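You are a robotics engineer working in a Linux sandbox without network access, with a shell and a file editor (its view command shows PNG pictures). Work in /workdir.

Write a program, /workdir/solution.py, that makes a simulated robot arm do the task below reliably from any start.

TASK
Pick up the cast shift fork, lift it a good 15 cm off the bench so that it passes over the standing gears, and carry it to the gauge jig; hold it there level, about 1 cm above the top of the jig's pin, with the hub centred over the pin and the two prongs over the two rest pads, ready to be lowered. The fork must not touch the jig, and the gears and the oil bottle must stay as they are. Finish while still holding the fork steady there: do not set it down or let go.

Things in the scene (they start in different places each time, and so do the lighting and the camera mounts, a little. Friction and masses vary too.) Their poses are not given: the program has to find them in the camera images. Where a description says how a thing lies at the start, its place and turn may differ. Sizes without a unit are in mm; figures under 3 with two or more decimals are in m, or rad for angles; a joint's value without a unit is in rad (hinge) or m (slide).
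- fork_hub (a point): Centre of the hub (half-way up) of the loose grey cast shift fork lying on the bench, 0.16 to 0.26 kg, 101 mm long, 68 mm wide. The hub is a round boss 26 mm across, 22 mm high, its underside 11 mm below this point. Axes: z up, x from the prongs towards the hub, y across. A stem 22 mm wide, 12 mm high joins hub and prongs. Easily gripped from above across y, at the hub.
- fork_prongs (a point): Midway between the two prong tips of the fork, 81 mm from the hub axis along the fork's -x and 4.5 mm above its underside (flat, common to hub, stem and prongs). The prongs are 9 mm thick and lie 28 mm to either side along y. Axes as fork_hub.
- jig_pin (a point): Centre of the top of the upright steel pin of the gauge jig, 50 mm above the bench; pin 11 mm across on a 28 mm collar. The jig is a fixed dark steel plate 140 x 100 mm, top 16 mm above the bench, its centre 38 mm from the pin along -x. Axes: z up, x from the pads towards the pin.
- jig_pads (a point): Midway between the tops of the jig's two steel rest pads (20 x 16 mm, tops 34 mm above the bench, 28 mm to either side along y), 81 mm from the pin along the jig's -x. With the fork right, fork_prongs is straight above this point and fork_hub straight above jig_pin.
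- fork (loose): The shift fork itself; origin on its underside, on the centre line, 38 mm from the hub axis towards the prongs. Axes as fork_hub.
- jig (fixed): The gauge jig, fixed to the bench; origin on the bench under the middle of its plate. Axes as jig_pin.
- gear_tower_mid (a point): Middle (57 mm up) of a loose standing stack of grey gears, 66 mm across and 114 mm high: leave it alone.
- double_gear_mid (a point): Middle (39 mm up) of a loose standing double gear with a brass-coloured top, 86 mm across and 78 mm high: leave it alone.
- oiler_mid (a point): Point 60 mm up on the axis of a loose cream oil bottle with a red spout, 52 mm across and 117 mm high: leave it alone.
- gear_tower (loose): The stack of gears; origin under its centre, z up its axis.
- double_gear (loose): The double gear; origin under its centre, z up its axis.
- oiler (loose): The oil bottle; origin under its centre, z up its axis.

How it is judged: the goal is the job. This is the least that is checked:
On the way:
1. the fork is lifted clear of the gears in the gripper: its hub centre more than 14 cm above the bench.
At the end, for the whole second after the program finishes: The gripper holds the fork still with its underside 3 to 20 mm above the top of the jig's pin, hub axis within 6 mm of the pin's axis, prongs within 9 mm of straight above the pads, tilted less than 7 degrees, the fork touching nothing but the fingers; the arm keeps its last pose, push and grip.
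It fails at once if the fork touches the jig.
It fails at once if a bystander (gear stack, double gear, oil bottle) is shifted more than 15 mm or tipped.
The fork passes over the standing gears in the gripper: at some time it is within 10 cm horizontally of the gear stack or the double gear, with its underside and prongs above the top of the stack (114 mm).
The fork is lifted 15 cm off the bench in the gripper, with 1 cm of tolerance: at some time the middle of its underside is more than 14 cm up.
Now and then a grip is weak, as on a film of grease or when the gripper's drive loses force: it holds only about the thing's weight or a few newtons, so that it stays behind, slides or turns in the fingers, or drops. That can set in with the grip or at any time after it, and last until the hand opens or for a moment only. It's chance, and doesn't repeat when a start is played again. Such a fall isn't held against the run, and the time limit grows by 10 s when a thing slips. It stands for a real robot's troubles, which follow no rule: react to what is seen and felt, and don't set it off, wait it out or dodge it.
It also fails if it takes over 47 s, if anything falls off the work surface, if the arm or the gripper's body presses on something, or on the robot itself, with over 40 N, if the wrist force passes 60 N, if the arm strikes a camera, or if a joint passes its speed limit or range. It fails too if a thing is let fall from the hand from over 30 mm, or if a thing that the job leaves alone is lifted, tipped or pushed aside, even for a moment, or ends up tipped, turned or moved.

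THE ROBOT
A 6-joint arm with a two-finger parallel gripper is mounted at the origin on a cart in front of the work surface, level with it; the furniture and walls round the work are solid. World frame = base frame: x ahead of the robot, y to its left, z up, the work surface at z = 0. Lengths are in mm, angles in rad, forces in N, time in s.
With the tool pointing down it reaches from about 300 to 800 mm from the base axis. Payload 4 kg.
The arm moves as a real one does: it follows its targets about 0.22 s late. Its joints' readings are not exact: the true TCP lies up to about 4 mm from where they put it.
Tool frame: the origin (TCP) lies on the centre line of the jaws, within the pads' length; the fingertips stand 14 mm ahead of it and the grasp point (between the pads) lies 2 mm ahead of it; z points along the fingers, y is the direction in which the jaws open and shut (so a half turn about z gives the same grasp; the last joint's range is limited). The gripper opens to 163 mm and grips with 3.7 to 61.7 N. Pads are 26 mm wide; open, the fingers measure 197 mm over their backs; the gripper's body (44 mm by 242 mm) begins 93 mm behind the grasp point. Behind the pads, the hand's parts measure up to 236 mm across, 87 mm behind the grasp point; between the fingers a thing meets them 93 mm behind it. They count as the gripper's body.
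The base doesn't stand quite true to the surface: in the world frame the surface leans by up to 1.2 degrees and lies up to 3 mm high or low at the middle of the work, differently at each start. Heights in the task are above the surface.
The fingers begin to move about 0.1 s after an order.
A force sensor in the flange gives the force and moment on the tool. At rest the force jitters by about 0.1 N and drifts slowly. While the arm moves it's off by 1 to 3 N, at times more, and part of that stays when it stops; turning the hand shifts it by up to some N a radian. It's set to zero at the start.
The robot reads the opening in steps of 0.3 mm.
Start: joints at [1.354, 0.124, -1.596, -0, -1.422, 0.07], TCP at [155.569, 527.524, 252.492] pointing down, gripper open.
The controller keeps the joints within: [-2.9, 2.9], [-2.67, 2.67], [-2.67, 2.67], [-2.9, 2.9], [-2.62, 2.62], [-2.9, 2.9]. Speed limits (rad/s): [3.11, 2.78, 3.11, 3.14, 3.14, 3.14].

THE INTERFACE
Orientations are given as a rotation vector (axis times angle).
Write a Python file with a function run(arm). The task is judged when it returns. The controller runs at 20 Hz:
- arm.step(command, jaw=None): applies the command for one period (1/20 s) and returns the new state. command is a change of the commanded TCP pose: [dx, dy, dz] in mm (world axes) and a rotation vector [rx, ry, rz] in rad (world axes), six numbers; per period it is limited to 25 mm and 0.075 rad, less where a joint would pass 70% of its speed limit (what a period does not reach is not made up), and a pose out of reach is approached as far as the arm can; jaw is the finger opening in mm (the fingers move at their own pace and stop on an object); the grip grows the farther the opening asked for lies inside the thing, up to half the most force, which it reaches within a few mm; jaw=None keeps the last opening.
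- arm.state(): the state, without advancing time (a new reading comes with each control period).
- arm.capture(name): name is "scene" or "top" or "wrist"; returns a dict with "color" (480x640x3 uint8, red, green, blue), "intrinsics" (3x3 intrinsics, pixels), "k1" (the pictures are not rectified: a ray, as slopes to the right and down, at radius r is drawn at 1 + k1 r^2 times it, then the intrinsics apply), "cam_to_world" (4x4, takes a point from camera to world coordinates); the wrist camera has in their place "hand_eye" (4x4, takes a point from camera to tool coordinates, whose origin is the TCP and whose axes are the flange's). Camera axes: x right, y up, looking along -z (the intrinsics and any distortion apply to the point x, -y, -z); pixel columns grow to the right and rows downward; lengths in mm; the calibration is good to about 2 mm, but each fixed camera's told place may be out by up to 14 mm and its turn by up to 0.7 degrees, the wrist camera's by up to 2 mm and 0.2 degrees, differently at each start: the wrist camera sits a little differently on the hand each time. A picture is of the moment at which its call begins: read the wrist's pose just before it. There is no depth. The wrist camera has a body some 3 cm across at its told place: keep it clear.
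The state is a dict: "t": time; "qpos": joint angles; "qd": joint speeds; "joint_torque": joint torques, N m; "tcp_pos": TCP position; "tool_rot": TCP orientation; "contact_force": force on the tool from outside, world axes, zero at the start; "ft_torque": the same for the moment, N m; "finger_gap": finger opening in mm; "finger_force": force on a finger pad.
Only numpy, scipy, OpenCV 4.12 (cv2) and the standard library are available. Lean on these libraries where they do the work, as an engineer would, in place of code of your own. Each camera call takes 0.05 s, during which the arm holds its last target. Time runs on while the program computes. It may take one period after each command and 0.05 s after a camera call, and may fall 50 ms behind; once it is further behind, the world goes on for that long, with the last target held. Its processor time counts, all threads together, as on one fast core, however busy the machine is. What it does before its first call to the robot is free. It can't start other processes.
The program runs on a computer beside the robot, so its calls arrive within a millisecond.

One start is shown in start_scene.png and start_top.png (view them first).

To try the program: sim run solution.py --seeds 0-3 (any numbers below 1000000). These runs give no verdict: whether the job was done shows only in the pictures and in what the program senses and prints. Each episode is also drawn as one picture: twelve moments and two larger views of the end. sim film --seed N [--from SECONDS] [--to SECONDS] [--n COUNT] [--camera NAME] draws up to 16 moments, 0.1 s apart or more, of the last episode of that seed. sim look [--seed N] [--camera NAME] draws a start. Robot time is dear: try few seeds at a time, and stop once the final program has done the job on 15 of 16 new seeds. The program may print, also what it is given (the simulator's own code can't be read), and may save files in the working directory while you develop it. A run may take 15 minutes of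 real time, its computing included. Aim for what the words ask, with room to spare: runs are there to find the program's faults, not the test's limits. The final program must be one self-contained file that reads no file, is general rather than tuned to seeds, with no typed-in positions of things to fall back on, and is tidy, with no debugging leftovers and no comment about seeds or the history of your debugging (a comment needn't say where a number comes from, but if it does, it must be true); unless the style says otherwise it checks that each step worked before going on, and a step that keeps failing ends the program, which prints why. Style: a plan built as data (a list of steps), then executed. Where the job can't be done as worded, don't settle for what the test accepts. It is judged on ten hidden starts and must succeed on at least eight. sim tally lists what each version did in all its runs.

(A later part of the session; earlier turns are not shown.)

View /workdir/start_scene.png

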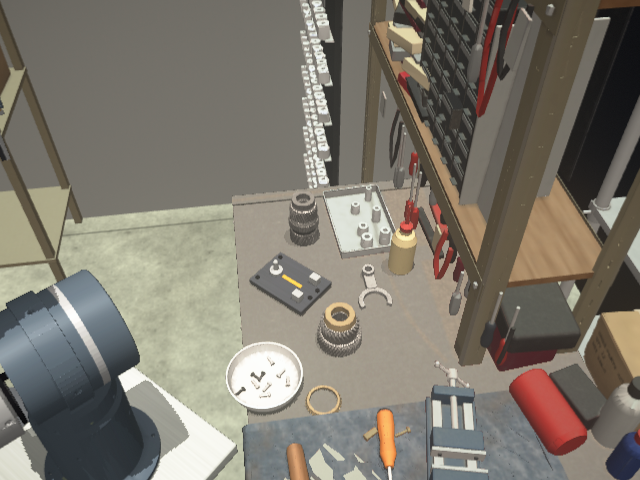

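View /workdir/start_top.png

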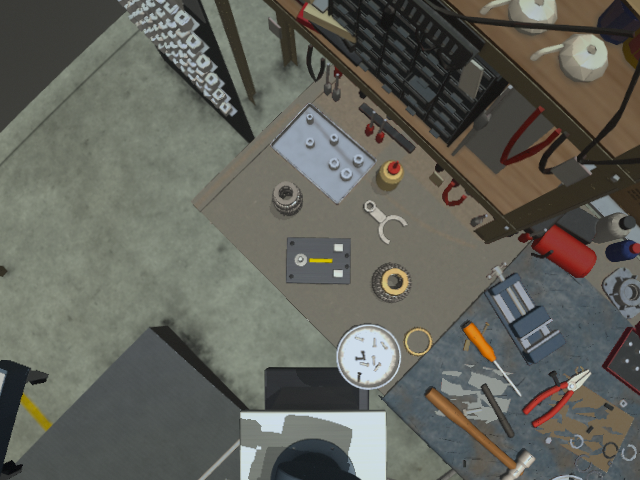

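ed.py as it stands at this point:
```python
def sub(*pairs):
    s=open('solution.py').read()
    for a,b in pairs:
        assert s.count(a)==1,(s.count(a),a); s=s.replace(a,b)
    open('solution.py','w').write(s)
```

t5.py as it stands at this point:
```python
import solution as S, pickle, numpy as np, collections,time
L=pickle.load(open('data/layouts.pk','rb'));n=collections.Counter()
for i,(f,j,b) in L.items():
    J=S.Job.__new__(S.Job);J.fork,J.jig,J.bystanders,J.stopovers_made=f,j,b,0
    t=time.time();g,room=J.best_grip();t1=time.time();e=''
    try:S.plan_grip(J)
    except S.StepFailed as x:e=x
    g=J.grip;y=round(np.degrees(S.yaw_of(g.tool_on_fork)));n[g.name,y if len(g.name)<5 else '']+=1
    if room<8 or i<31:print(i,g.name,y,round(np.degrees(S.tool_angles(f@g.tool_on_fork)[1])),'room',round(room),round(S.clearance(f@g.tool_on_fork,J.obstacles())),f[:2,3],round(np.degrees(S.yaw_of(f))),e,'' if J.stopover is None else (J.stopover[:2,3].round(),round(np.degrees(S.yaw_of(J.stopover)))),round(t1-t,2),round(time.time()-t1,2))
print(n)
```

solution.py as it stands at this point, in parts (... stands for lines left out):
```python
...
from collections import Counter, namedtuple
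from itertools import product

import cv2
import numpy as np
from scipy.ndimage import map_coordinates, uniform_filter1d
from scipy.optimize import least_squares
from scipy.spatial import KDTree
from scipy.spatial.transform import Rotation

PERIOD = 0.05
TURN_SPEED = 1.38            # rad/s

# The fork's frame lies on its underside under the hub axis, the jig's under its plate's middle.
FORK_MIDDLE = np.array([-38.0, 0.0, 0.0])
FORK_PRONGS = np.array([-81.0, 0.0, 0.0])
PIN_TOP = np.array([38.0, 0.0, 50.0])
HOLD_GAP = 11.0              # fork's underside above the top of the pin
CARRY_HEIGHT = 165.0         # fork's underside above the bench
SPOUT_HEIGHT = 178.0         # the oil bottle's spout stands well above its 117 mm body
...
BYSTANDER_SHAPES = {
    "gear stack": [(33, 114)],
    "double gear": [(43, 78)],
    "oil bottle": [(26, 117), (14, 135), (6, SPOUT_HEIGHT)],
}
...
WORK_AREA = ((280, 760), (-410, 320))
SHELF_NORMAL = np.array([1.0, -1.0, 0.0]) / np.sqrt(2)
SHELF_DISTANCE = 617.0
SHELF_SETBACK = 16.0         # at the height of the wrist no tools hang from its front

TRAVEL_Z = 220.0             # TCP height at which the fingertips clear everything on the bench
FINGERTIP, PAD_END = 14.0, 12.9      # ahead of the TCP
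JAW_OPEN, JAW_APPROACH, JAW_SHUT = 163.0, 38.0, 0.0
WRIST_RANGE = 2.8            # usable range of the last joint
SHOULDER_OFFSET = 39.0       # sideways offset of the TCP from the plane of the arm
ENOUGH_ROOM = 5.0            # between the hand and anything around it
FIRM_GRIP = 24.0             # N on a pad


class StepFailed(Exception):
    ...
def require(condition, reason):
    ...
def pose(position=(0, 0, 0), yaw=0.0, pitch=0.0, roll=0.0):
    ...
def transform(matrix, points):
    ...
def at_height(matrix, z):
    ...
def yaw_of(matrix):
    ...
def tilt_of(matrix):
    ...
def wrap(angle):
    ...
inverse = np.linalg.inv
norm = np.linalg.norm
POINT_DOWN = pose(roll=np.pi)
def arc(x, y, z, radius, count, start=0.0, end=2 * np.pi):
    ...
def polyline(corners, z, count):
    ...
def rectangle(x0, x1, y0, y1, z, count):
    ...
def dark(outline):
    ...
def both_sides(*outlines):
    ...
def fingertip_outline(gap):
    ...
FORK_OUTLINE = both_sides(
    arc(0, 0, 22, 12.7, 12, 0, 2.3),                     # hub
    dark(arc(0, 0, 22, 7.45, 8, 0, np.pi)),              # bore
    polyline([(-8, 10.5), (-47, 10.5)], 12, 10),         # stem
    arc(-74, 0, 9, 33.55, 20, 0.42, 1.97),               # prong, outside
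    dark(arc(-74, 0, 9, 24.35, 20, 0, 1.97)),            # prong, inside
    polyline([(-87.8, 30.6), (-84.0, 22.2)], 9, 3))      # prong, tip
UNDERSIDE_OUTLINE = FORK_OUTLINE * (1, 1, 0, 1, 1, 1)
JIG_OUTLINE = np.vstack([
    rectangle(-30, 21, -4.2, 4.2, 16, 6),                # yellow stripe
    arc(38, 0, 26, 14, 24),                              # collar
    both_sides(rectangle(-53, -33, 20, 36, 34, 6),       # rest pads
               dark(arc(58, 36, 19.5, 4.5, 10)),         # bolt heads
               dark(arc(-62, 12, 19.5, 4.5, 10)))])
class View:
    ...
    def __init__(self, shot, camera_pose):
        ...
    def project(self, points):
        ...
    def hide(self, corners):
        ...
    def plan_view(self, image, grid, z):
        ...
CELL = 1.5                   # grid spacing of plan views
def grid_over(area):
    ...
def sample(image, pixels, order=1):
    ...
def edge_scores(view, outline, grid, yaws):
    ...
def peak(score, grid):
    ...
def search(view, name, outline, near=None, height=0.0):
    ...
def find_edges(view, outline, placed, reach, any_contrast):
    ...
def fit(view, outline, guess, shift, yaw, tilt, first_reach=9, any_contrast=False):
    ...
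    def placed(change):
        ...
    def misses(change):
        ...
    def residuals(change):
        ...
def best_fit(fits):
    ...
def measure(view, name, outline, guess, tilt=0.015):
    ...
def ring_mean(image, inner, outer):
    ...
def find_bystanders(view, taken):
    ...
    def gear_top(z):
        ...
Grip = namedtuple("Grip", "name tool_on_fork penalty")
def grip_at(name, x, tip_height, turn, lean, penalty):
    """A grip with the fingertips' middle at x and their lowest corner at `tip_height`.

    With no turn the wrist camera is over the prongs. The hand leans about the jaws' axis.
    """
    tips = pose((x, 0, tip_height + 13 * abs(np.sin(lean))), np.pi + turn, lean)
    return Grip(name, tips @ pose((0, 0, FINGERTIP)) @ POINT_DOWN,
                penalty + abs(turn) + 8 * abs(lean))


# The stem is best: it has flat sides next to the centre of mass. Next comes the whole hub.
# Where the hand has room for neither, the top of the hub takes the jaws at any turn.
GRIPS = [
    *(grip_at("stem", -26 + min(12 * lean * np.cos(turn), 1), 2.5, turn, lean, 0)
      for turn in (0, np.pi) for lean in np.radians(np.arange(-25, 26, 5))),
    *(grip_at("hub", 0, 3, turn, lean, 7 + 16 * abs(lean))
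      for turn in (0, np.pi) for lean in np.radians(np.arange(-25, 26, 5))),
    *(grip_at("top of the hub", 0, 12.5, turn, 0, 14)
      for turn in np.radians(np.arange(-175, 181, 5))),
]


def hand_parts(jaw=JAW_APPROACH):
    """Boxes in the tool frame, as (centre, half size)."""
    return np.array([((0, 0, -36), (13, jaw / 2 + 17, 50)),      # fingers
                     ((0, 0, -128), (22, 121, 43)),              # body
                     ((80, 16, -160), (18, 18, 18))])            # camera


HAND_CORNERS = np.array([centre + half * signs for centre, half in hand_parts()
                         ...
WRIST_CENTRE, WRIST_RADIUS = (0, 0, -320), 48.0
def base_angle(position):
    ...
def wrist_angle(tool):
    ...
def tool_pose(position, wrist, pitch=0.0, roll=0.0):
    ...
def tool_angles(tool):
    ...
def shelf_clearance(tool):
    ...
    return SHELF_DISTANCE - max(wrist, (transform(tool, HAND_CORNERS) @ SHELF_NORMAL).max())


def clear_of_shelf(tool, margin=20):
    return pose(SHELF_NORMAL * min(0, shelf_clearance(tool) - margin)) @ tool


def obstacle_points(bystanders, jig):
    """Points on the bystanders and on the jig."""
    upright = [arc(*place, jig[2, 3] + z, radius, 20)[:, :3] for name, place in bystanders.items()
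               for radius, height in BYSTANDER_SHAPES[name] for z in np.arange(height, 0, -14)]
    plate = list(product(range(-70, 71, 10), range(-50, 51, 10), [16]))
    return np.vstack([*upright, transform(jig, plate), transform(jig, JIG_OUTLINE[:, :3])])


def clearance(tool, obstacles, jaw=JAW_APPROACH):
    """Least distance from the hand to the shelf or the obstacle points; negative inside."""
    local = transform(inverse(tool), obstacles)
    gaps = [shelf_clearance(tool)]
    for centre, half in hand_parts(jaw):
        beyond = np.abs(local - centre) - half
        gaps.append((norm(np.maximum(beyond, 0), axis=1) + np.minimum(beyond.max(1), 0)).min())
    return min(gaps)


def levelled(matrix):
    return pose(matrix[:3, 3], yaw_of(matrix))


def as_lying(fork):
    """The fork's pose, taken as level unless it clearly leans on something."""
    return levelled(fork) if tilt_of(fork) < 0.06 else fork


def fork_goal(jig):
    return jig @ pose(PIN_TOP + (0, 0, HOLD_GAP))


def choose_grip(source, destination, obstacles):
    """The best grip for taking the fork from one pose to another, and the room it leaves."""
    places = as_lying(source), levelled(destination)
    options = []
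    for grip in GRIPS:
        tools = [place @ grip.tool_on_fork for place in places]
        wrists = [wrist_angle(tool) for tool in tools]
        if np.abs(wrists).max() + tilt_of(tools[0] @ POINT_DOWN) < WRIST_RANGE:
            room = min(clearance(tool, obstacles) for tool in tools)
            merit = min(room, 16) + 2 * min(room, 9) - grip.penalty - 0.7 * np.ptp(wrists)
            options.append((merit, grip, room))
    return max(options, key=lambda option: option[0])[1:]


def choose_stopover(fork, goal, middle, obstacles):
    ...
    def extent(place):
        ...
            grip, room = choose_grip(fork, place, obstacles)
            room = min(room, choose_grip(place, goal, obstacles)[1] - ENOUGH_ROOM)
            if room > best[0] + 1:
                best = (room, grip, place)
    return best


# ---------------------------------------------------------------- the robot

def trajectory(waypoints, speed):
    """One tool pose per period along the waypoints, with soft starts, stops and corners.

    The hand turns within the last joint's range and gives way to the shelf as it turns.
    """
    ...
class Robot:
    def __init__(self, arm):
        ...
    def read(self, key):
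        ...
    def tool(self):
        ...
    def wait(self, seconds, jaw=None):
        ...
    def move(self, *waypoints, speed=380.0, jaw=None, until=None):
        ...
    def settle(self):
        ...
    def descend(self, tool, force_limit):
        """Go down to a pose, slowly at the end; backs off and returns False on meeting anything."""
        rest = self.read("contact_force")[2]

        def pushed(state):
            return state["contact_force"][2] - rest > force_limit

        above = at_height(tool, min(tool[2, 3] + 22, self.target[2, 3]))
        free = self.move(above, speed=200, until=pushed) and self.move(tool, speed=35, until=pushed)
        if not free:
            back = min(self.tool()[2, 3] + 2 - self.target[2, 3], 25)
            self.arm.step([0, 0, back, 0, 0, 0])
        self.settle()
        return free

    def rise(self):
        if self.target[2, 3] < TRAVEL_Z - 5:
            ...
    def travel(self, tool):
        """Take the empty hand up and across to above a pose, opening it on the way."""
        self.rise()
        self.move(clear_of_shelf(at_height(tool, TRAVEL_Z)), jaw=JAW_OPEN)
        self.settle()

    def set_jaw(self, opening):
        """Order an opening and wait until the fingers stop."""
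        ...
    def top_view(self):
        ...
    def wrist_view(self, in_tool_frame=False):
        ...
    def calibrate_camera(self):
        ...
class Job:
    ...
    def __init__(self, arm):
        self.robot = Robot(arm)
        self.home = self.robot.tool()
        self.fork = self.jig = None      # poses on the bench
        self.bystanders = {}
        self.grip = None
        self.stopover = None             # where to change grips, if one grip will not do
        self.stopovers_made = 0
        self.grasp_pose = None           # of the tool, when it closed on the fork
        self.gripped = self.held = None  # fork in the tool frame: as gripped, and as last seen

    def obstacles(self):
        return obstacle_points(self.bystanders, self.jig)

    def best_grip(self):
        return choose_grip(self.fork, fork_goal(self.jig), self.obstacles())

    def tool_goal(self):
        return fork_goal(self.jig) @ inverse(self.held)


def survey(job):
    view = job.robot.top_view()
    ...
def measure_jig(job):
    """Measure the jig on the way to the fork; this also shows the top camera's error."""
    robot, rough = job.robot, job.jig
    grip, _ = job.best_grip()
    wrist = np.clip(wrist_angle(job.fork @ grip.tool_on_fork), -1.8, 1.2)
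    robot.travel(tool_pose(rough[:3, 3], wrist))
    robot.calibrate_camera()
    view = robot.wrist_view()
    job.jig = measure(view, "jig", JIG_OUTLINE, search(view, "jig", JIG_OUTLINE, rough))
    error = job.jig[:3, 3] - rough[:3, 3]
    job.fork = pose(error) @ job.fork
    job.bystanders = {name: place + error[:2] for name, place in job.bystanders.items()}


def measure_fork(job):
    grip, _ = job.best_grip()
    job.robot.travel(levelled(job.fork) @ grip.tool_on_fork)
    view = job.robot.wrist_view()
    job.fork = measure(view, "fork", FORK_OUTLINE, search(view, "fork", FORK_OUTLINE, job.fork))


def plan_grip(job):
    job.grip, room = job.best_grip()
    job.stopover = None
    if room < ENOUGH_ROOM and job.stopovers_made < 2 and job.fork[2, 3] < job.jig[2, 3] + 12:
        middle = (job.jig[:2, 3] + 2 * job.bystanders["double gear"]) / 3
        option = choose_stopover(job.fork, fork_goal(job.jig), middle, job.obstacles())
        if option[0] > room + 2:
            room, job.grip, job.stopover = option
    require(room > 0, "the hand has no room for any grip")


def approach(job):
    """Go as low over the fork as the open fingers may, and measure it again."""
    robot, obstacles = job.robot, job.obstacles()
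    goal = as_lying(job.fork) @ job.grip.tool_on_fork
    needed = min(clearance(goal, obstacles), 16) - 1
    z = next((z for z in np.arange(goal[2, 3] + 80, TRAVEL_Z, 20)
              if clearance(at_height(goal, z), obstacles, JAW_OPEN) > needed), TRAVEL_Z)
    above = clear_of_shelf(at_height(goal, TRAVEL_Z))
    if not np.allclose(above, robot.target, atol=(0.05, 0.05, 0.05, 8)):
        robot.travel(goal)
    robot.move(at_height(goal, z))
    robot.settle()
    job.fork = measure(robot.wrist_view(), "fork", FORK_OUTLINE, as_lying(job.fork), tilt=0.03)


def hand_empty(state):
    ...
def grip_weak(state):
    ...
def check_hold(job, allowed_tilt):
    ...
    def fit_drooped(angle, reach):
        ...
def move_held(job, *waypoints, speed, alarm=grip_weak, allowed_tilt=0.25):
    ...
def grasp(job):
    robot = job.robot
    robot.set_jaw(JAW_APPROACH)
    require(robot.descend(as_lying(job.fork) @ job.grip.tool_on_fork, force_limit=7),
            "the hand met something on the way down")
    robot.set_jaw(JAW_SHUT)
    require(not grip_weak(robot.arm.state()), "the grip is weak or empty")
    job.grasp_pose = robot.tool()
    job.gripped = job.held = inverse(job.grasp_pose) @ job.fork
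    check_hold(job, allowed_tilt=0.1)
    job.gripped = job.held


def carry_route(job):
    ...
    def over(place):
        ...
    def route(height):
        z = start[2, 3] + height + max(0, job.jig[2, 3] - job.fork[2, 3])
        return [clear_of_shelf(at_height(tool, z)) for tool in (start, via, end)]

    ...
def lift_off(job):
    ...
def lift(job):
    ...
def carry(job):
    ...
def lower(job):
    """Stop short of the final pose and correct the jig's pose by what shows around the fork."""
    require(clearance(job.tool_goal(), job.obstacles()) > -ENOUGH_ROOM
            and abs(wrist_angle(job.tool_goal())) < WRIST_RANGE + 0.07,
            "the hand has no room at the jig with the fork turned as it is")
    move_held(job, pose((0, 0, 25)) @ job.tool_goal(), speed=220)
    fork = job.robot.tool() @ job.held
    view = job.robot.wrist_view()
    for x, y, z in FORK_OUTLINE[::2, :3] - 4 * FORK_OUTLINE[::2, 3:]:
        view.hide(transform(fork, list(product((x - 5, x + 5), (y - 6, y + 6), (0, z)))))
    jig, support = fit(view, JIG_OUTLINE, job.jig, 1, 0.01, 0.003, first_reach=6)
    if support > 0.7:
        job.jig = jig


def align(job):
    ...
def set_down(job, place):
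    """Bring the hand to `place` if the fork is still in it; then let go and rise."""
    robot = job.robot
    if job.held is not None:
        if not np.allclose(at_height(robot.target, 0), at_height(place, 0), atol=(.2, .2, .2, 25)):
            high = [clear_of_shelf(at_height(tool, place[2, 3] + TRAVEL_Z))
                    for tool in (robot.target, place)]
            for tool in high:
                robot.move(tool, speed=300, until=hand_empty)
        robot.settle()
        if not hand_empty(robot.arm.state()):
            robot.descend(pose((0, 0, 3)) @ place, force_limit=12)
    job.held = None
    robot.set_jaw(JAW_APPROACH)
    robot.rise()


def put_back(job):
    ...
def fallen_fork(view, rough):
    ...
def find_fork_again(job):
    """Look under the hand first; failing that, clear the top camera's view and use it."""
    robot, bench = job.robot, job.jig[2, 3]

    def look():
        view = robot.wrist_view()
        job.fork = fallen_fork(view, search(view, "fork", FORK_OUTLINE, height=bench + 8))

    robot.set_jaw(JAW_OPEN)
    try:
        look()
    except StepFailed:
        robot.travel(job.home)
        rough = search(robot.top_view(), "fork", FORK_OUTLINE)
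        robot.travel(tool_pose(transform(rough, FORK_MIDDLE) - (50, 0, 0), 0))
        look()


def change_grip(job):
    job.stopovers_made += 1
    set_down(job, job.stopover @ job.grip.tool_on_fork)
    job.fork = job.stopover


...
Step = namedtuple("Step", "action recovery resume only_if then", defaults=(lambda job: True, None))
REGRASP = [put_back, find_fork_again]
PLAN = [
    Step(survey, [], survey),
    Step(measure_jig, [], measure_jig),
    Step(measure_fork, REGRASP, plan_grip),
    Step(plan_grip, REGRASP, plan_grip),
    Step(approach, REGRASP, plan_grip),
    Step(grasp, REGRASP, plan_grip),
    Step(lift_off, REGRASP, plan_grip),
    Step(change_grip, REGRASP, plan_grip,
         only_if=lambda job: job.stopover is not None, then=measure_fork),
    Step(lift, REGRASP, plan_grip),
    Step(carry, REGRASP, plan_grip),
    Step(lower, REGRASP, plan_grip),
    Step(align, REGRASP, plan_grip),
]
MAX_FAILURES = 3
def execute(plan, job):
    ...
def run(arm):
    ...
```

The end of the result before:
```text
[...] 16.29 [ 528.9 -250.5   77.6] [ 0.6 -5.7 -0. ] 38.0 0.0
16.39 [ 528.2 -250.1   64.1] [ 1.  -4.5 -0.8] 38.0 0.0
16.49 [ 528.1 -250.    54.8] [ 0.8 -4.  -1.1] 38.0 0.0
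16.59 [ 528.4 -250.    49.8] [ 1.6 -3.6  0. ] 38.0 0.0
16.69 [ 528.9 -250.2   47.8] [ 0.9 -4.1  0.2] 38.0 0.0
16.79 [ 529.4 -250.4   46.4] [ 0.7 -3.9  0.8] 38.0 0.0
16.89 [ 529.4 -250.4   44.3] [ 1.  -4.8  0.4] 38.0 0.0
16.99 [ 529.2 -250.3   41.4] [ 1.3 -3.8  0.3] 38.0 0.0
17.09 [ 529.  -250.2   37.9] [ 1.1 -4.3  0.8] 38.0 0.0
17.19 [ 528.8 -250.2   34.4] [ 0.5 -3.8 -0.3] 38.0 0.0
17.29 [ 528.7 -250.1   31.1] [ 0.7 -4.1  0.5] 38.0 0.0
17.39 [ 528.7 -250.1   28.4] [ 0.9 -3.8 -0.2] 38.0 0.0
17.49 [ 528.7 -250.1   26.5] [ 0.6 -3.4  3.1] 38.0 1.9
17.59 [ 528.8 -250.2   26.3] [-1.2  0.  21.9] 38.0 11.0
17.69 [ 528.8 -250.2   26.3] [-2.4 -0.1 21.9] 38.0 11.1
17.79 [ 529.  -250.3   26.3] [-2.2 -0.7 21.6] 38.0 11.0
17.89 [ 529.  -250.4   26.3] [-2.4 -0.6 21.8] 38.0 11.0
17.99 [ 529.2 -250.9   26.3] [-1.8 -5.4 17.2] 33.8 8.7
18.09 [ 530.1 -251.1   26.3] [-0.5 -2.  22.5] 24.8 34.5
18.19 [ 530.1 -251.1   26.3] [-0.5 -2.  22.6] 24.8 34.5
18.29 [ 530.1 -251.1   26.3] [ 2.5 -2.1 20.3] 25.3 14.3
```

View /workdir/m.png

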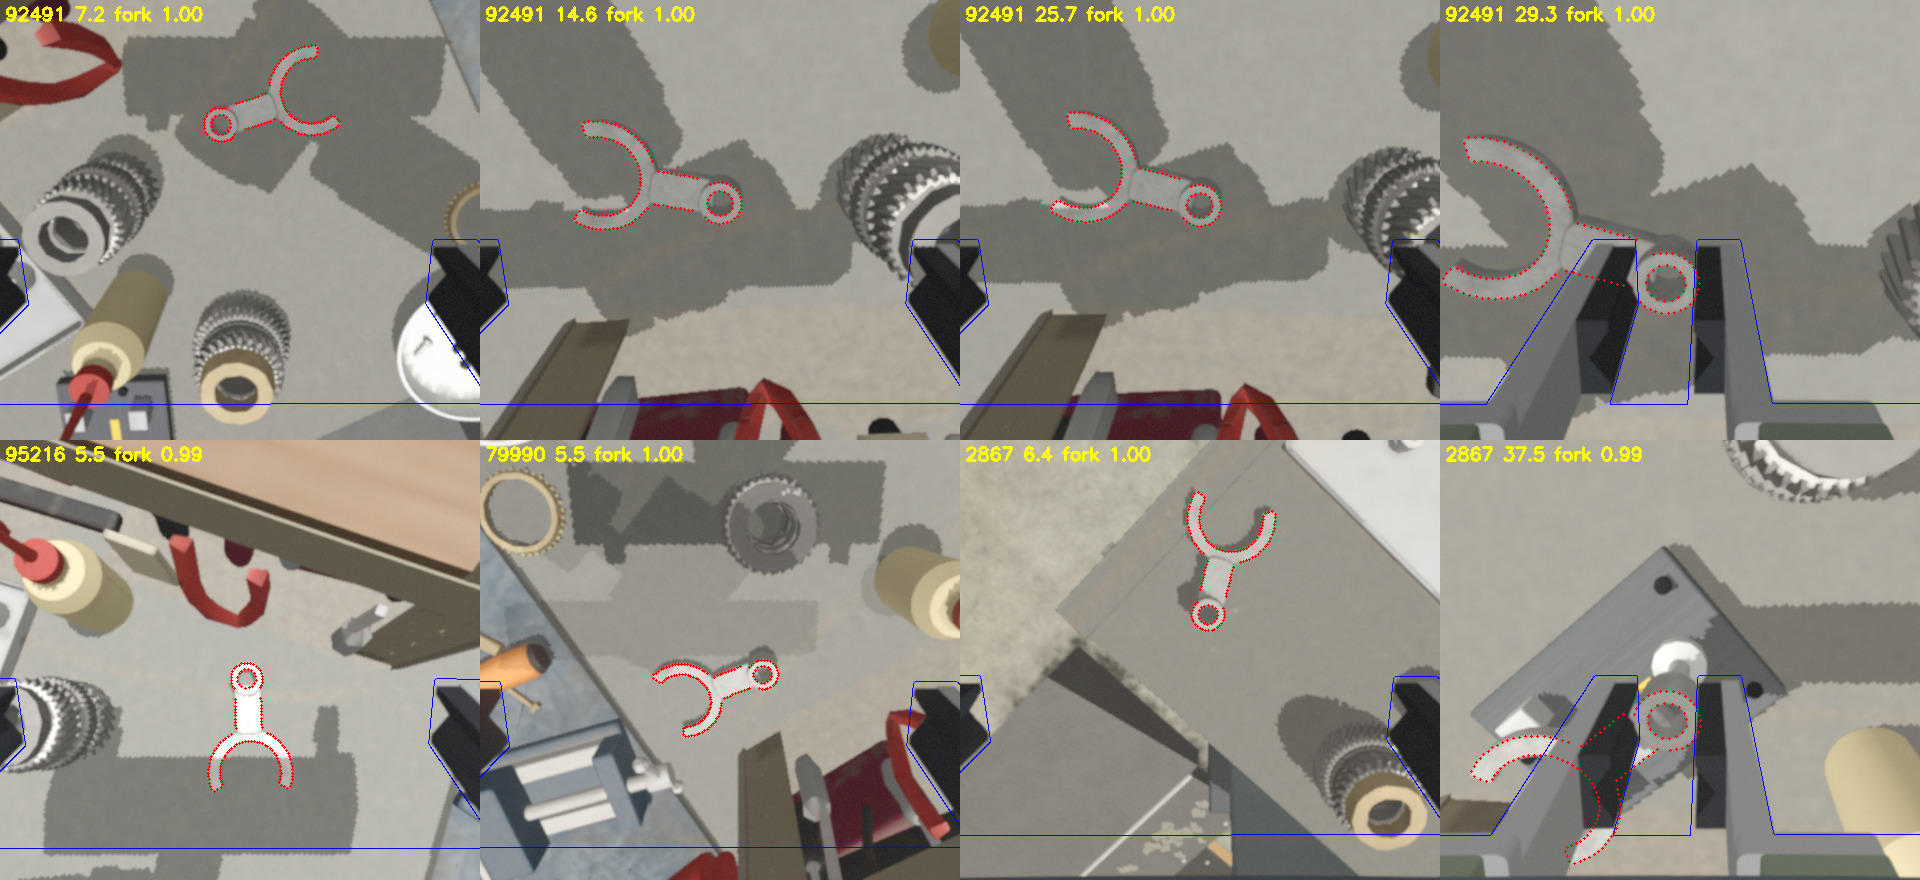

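```bash
cd /workdir; python3 - <<'E'
from ed import sub
s=open('solution.py').read()
def between(a,b): return s[s.index(a):s.index(b)]
sub(
(between('GRIPS = [','def hand_parts'),'''GRIPS = [
    *(grip_at("stem", -26 + min(12 * lean * np.cos(turn), 1), 2.5, turn, lean, 0)
      for turn in (0, np.pi) for lean in np.radians(np.arange(-30, 31, 5))),
    *(grip_at("hub", 0, 3, turn, lean, 7 + 16 * abs(lean))
      for turn in (0, np.pi) for lean in np.radians(np.arange(-40, 41, 5))),
    *(grip_at("top of the hub", 0, 13, turn, 0, 14)
      for turn in np.radians(np.arange(-177, 181, 3))),
]


'''),
("WRIST_RANGE = 2.8  ","WRIST_RANGE = 2.84 "),("WRIST_RANGE + 0.07","WRIST_RANGE + 0.05"),
("def obstacle_points(bystanders, jig):","def obstacle_points(bystanders, jig, bench):"),
("jig[2, 3] + z, radius","bench + z, radius"),
("obstacle_points(self.bystanders, self.jig)","obstacle_points(self.bystanders, self.jig, self.bench)"),
("        self.bystanders = {}\n","        self.bystanders = {}\n        self.bench = None                # the highest level at which the bench was measured\n"),
("    error = job.jig[:3, 3] - rough","    job.bench = job.jig[2, 3]\n    error = job.jig[:3, 3] - rough"),
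("max(0, job.jig[2, 3] - job.fork[2, 3])","max(0, job.bench - job.fork[2, 3])"),
("job.fork[2, 3] < job.jig[2, 3] + 12","job.fork[2, 3] < job.bench + 8"),
("robot, bench = job.robot, job.jig[2, 3]","robot = job.robot"),("height=bench + 8","height=job.bench + 6"),
(between("def clearance","def levelled"),'''def part_gaps(tool, obstacles, jaw=JAW_APPROACH):
    """Distance from each part of the hand to the nearest obstacle point; negative inside."""
    local = transform(inverse(tool), obstacles).T.copy()
    for centre, half in hand_parts(jaw)[..., None]:
        beyond = np.abs(local - centre) - half
        yield (norm(np.maximum(beyond, 0), axis=0) + np.minimum(beyond.max(0), 0)).min()


def clearance(tool, obstacles):
    return min(shelf_clearance(tool), *part_gaps(tool, obstacles))


def open_finger_clearance(tool, obstacles):
    return next(part_gaps(tool, obstacles, JAW_OPEN))


def fork_clearance(fork, obstacles):
    """Distance from the fork to the nearest obstacle, seen from above."""
    return cdist(transform(fork, FORK_OUTLINE[:, :3])[:, :2], obstacles[:, :2]).min()


'''),
("from scipy.spatial import KDTree","from scipy.spatial.distance import cdist"),
(between("def choose_grip","# ---------------------------------------------------------------- the robot"),'''def room_for(grip, fork, obstacles):
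    """Clearance of the hand with this grip; hopeless if the last joint cannot turn that far."""
    tool = as_lying(fork) @ grip.tool_on_fork
    reachable = abs(wrist_angle(tool)) + tilt_of(tool @ POINT_DOWN) < WRIST_RANGE
    return clearance(tool, obstacles) if reachable else -np.inf


def choose_grip(places, obstacles, grips=GRIPS):
    """The best grip for holding the fork at all of these poses, and the room it leaves."""
    options = []
    for grip in grips:
        room = min(room_for(grip, place, obstacles) for place in places)
        turn = np.ptp([wrist_angle(place @ grip.tool_on_fork) for place in places])
        options.append((min(room, 16) + 2 * min(room, 10) - grip.penalty - 0.7 * turn, grip, room))
    return max(options, key=lambda option: option[0], default=(0, None, -np.inf))[1:]


def choose_stopover(fork, goal, middle, obstacles):
    """A first grip, and a free place towards the middle of the work at which to change it."""
    def extent(place):
        return norm(transform(place, FORK_OUTLINE[:, :3])[:, :2] - middle, axis=1).max()

    first = [grip for grip in GRIPS if room_for(grip, fork, obstacles) > 0]
    second = [grip for grip in GRIPS[::2] if room_for(grip, goal, obstacles) > 3 * ENOUGH_ROOM]
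    wanted = min(choose_grip([fork], obstacles, first)[1] - 1, 2 * ENOUGH_ROOM)
    inwards = np.r_[middle - fork[:2, 3], 0] / norm(middle - fork[:2, 3])
    for turn, shift in product(np.radians([0, -35, 35, -70, 70, -110, 110]), (45, 70, 20, 0)):
        place = pose(fork[:3, 3] + shift * inwards, yaw_of(fork) + turn)
        if fork_clearance(place, obstacles) > 15 and extent(place) < extent(fork) + 5:
            grip, room = choose_grip([fork, place], obstacles, first)
            if room > wanted and choose_grip([place], obstacles, second)[1] > 3 * ENOUGH_ROOM:
                return grip, place
    return None, None


'''),
("choose_grip(self.fork, fork_goal(self.jig), self","choose_grip([self.fork, fork_goal(self.jig)], self"),
("    def tool_goal(self)",'''    def likely_grasp(self):
        grip, room = self.best_grip()
        if room < ENOUGH_ROOM:
            grip, _ = choose_grip([self.fork], self.obstacles())
        return levelled(self.fork) @ grip.tool_on_fork

    def tool_goal(self)'''),
("self.bench = None                #","self.bench = 0.0                 #"),
("""    grip, _ = job.best_grip()
    wrist = np.clip(wrist_angle(job.fork @ grip.tool_on_fork)""","    wrist = np.clip(wrist_angle(job.likely_grasp())"),
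("""    grip, _ = job.best_grip()
    job.robot.travel(levelled(job.fork) @ grip.tool_on_fork)""","    job.robot.travel(job.likely_grasp())"),
("""search(view, "fork", FORK_OUTLINE, job.fork))
""","""search(view, "fork", FORK_OUTLINE, job.fork))
    job.bench = max(job.bench, job.fork[2, 3])
"""),
(between("        option = choose_stopover","    require(room > 0"),"""        grip, place = choose_stopover(job.fork, fork_goal(job.jig), middle, job.obstacles())
        if grip:
            job.grip, job.stopover = grip, place
            return
"""),
("    needed = min(clearance(goal, obstacles), 16) - 1\n",""),
("if clearance(at_height(goal, z), obstacles, JAW_OPEN) > needed)","if open_finger_clearance(at_height(goal, z), obstacles) > 15)"),
("""    set_down(job, job.stopover @ job.grip.tool_on_fork)
""","""    robot, obstacles = job.robot, job.obstacles()
    place = job.stopover @ job.grip.tool_on_fork
    low_route = [robot.target, at_height(place, robot.target[2, 3])]
    needed = min(clearance(robot.target, obstacles) - 1, 2 * ENOUGH_ROOM)
    if all(clearance(tool, obstacles) > needed and fork_clearance(tool @ job.held, obstacles) > 10
           for tool in trajectory(low_route, 120)):
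        robot.move(low_route[1], speed=120)
    set_down(job, place)
"""),
("""        self.settle()
        return free
""","""        self.settle()
        if self.read("contact_force")[2] - rest > force_limit / 2:
            self.move(pose((0, 0, 0.6)) @ self.target)
        return free
"""),
)
E
sed -i 's/J.stopovers_made=f,j,b,0/J.stopovers_made,J.bench=f,j,b,0,0/; s/ or i<31/ or i==12/' t5.py; python3 t5.py; cat solution.py dbg_tail.py > dbg.py; sim run dbg.py --seeds 12,37,85,5 | cut -c1-150
```

```text
12 stem 0 -30 room 2 2 [ 557.5 -267.5] -25  (array([ 538., -227.]), -25) 0.04 0.08
37 top of the hub 72 0 room -8 -8 [ 529.  -246.5] 35 the hand has no room for any grip  0.05 0.09
75 top of the hub -165 0 room 7 7 [524.5 -57.5] -120   0.05 0.05
78 stem 0 -15 room 7 7 [ 563.5 -222.5] -35   0.04 0.05
85 top of the hub 72 0 room -22 -22 [ 511.  -297.5] 40 the hand has no room for any grip  0.05 0.1
93 top of the hub 78 0 room -27 -27 [ 626.5 -191. ] 35 the hand has no room for any grip  0.05 0.11
103 top of the hub 117 0 room -15 -15 [ 518.5 -267.5] 20 the hand has no room for any grip  0.05 0.09
Counter({('stem', 180): 57, ('top of the hub', ''): 45, ('stem', 0): 17, ('hub', 180): 1})
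seed 12: ran (39.08 s, 1.68 s of it while the program computed)
  peaks (forces smoothed over 0.04 s; joint_speed as a share of its limit): {'wrist_N': 39.57, 'joint_speed': 0.26}
  printed:
      3.5 tips [-0.3 -0.1 -1.1 -0.  -0.   0. ] sup 1.00 gap 163.1 F 0.0 fz 0.2 z 220.9
      3.6 jig [569.5  72.7  -3.7  82.7   0.2  -0.1] sup 1.00 gap 163.1 F 0.0 fz 0.3 z 220.9
      5.6 fork [ 559.9 -270.5   -1.9  -22.6    0.2   -0.1] sup 0.99 gap 163.1 F 0.0 fz -0.2 z 219.9
      grip stem 0 -30 room pick/shelf/jig 4 29 44 [ 540.  -230.1   -1.9  -22.6    0.     0. ]
      6.8 fork [ 559.6 -270.7   -1.6  -22.7    0.3   -0.5] sup 0.98 gap 163.1 F 0.0 fz 0.9 z 160.1
      11.1 fork [ 17.8   0.2 -32.7   0.4  30.    0.1] sup 0.96 gap 21.2 F 33.0 fz 3.1 z 19.1
      12.0 fork [ 18.    0.3 -32.6   0.2  29.5   0.3] sup 0.96 gap 21.2 F 30.8 fz -2.6 z 32.0
      17.3 fork [ 540.1 -228.1   -3.   -22.1    0.4   -0.1] sup 0.99 gap 163.1 F 0.0 fz -0.8 z 219.9
      grip stem 0 -25 room pick/shelf/jig 18 63 44 
      18.5 fork [ 539.8 -228.1   -3.8  -22.1    1.    -0.2] sup 0.99 gap 163.1 F 0.0 fz -0.3 z 158.3
    22.4 s: grasp failed: the hand met something on the way down
      24.9 fork [ 539.7 -227.8   -6.6  -22.     2.8   -0.3] sup 0.99 gap 163.1 F 0.0 fz -0.0 z 221.1
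      24.9 tips [ 540.4 -228.    15.6  -21.9   -4.4   -2.4] sup 0.99 gap 163.1 F 0.0 fz -0.0 z 221.1
      grip stem 0 -25 room pick/shelf/jig 18 63 44 
      26.2 fork [ 539.8 -228.1   -3.9  -22.1    1.1   -0.3] sup 0.99 gap 163.1 F 0.0 fz 0.8 z 156.2
    30.0 s: grasp failed: the hand met something on the way down
      32.6 fork [ 539.8 -228.1   -4.9  -22.1    1.7   -0.8] sup 0.99 gap 163.1 F 0.0 fz -0.2 z 220.9
      32.6 tips [ 540.3 -228.    16.5  -21.9   -5.1   -2.5] sup 0.99 gap 163.1 F 0.0 fz -0.2 z 220.9
      grip stem 0 -25 room pick/shelf/jig 18 63 44 
      33.8 fork [ 539.8 -228.1   -3.7  -22.1    1.1   -0.3] sup 0.99 gap 163.1 F 0.0 fz 0.0 z 157.7
    37.7 s: grasp failed: the hand met something on the way down
    giving up: grasp failed 3 times
      max|q| [1.35, 0.28, 2.29, 0.16, 1.42, 0.23]
      tag 95216
seed 37: ran (12.01 s, 1.76 s of it while the program computed)
  peaks (forces smoothed over 0.04 s; joint_speed as a share of its limit): {'wrist_N': 0.89, 'joint_speed': 0.37}
  printed:
      3.6 tips [-1.4 -0.2  1.3  0.   0.  -0. ] sup 1.00 gap 163.1 F 0.0 fz -0.6 z 220.5
      3.7 jig [553.6  70.9  -7.1 107.    0.7   0.2] sup 0.97 gap 163.1 F 0.0 fz -0.6 z 220.4
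      5.7 fork [ 529.3 -251.1   -0.9   34.1    0.3    0.1] sup 0.99 gap 163.1 F 0.0 fz 0.1 z 219.9
    5.8 s: plan_grip failed: the hand has no room for any grip
      8.1 fork [ 529.2 -251.2   -1.3   34.     0.7    0.2] sup 0.99 gap 163.1 F 0.0 fz -0.1 z 219.7
      8.1 tips [ 530.2 -251.7   15.7   32.7   -3.     1.6] sup 0.95 gap 163.1 F 0.0 fz -0.1 z 219.7
    8.2 s: plan_grip failed: the hand has no room for any grip
      10.5 fork [ 529.2 -251.2   -1.3   34.1    0.7    0.3] sup 0.99 gap 163.1 F 0.0 fz 0.0 z 219.7
      10.5 tips [ 530.2 -251.7   15.9   32.8   -3.3    1.3] sup 0.95 gap 163.1 F 0.0 fz 0.0 z 219.7
    10.6 s: plan_grip failed: the hand has no room for any grip
    giving up: plan_grip failed 3 times
      max|q| [1.35, 0.24, 1.84, 0.0, 1.42, 2.82]
      tag 92491
seed 85: ran (12.02 s, 1.77 s of it while the program computed)
  peaks (forces smoothed over 0.04 s; joint_speed as a share of its limit): {'wrist_N': 0.91, 'joint_speed': 0.36}
  printed:
      3.9 tips [-2.3  0.3  1.4  0.  -0.  -0. ] sup 1.00 gap 163.1 F 0.0 fz 0.1 z 220.4
      3.9 jig [529.8 -24.7  -4.1  96.6  -0.3   0.7] sup 0.96 gap 163.1 F 0.0 fz -0.0 z 220.4
      5.7 fork [ 512.  -303.6   -2.9   38.2    0.3    0.8] sup 1.00 gap 163.1 F 0.0 fz -0.2 z 220.1
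    5.8 s: plan_grip failed: the hand has no room for any grip
      8.1 fork [ 512.  -303.7   -3.4   38.1    0.6    1. ] sup 1.00 gap 163.1 F 0.0 fz -0.0 z 219.8
      8.1 tips [ 513.8 -306.1    9.2   36.1   -3.    -0.4] sup 0.86 gap 163.1 F 0.0 fz -0.0 z 219.8
    8.2 s: plan_grip failed: the hand has no room for any grip
      10.5 fork [ 512.  -303.7   -3.4   38.1    0.6    0.9] sup 1.00 gap 163.1 F 0.0 fz -0.1 z 219.8
      10.5 tips [ 513.8 -306.1    9.    36.    -2.8   -0.3] sup 0.86 gap 163.1 F 0.0 fz -0.1 z 219.8
    10.6 s: plan_grip failed: the hand has no room for any grip
    giving up: plan_grip failed 3 times
      max|q| [1.35, 0.22, 1.96, 0.0, 1.42, 2.62]
      tag 79990
seed 5: ran (24.76 s, 0.86 s of it while the program computed)
  peaks (forces smoothed over 0.04 s; joint_speed as a share of its limit): {'wrist_N': 2.62, 'joint_speed': 0.62}
  printed:
      3.6 tips [ 0.3  0.6  1.   0.1  0.  -0. ] sup 1.00 gap 163.1 F 0.0 fz -0.4 z 220.4
      3.7 jig [585.3 111.   -2.6  87.8  -0.6   0.3] sup 0.99 gap 163.1 F 0.0 fz -0.6 z 220.3
      5.7 fork [ 494.7 -279.    -9.1  -36.6    0.3    0. ] sup 0.99 gap 163.1 F 0.0 fz 0.6 z 219.8
      grip top of the hub 171 0 room pick/shelf/jig 17 38 48 
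      10.3 fork [ 494.6 -278.9   -7.4  -36.4   -0.8    0.4] sup 0.93 gap 163.1 F 0.0 fz -0.3 z 98.5
      13.8 fork [   0.2   -0.1  -26.2 -170.9   -1.1   -0.5] sup 0.99 gap 24.5 F 30.9 fz 1.2 z 19.0
      14.8 fork [  -0.6   -0.3  -26.1 -170.8   -3.5   -0.6] sup 0.99 gap 24.5 F 30.8 fz -1.8 z 33.1
      16.3 fork [  -0.7   -0.1  -25.9 -170.9   -4.    -0.7] sup 0.98 gap 24.5 F 30.8 fz -2.5 z 188.5
      20.9 fork [  -0.6   -0.4  -26.5 -170.7   -3.4    0.3] sup 0.96 gap 24.5 F 30.8 fz -1.2 z 190.3
      22.2 fork [  -0.6   -0.4  -26.6 -170.7   -3.2    0.3] sup 0.95 gap 24.5 F 30.8 fz -1.7 z 110.7
      22.2 jig [585.  110.6  -2.6  87.7  -0.7   0.3] sup 0.95 gap 24.5 F 30.8 fz -1.7 z 110.5
      23.4 fork [  -0.5   -0.4  -26.5 -170.8   -3.1    0.3] sup 0.94 gap 24.5 F 30.8 fz -1.2 z 85.0
    holding the fork by the top of the hub, 10.7 mm above the pin: hub off by 0.7 mm, prongs by 0.7 mm, tilt 0.2 degrees
      max|q| [1.35, 0.42, 2.21, 0.3, 1.42, 2.79]
      height 173 closest {'oil bottle': 178, 'double gear': 8, 'gear stack': 87}
      tag 90467
seed 5 drawn, picture: /workdir/pics/film_19_5.png
seed 12 drawn, picture: /workdir/pics/film_19_12.png
seed 37 drawn, picture: /workdir/pics/film_19_37.png
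seed 85 drawn, picture: /workdir/pics/film_19_85.png
4 run
```

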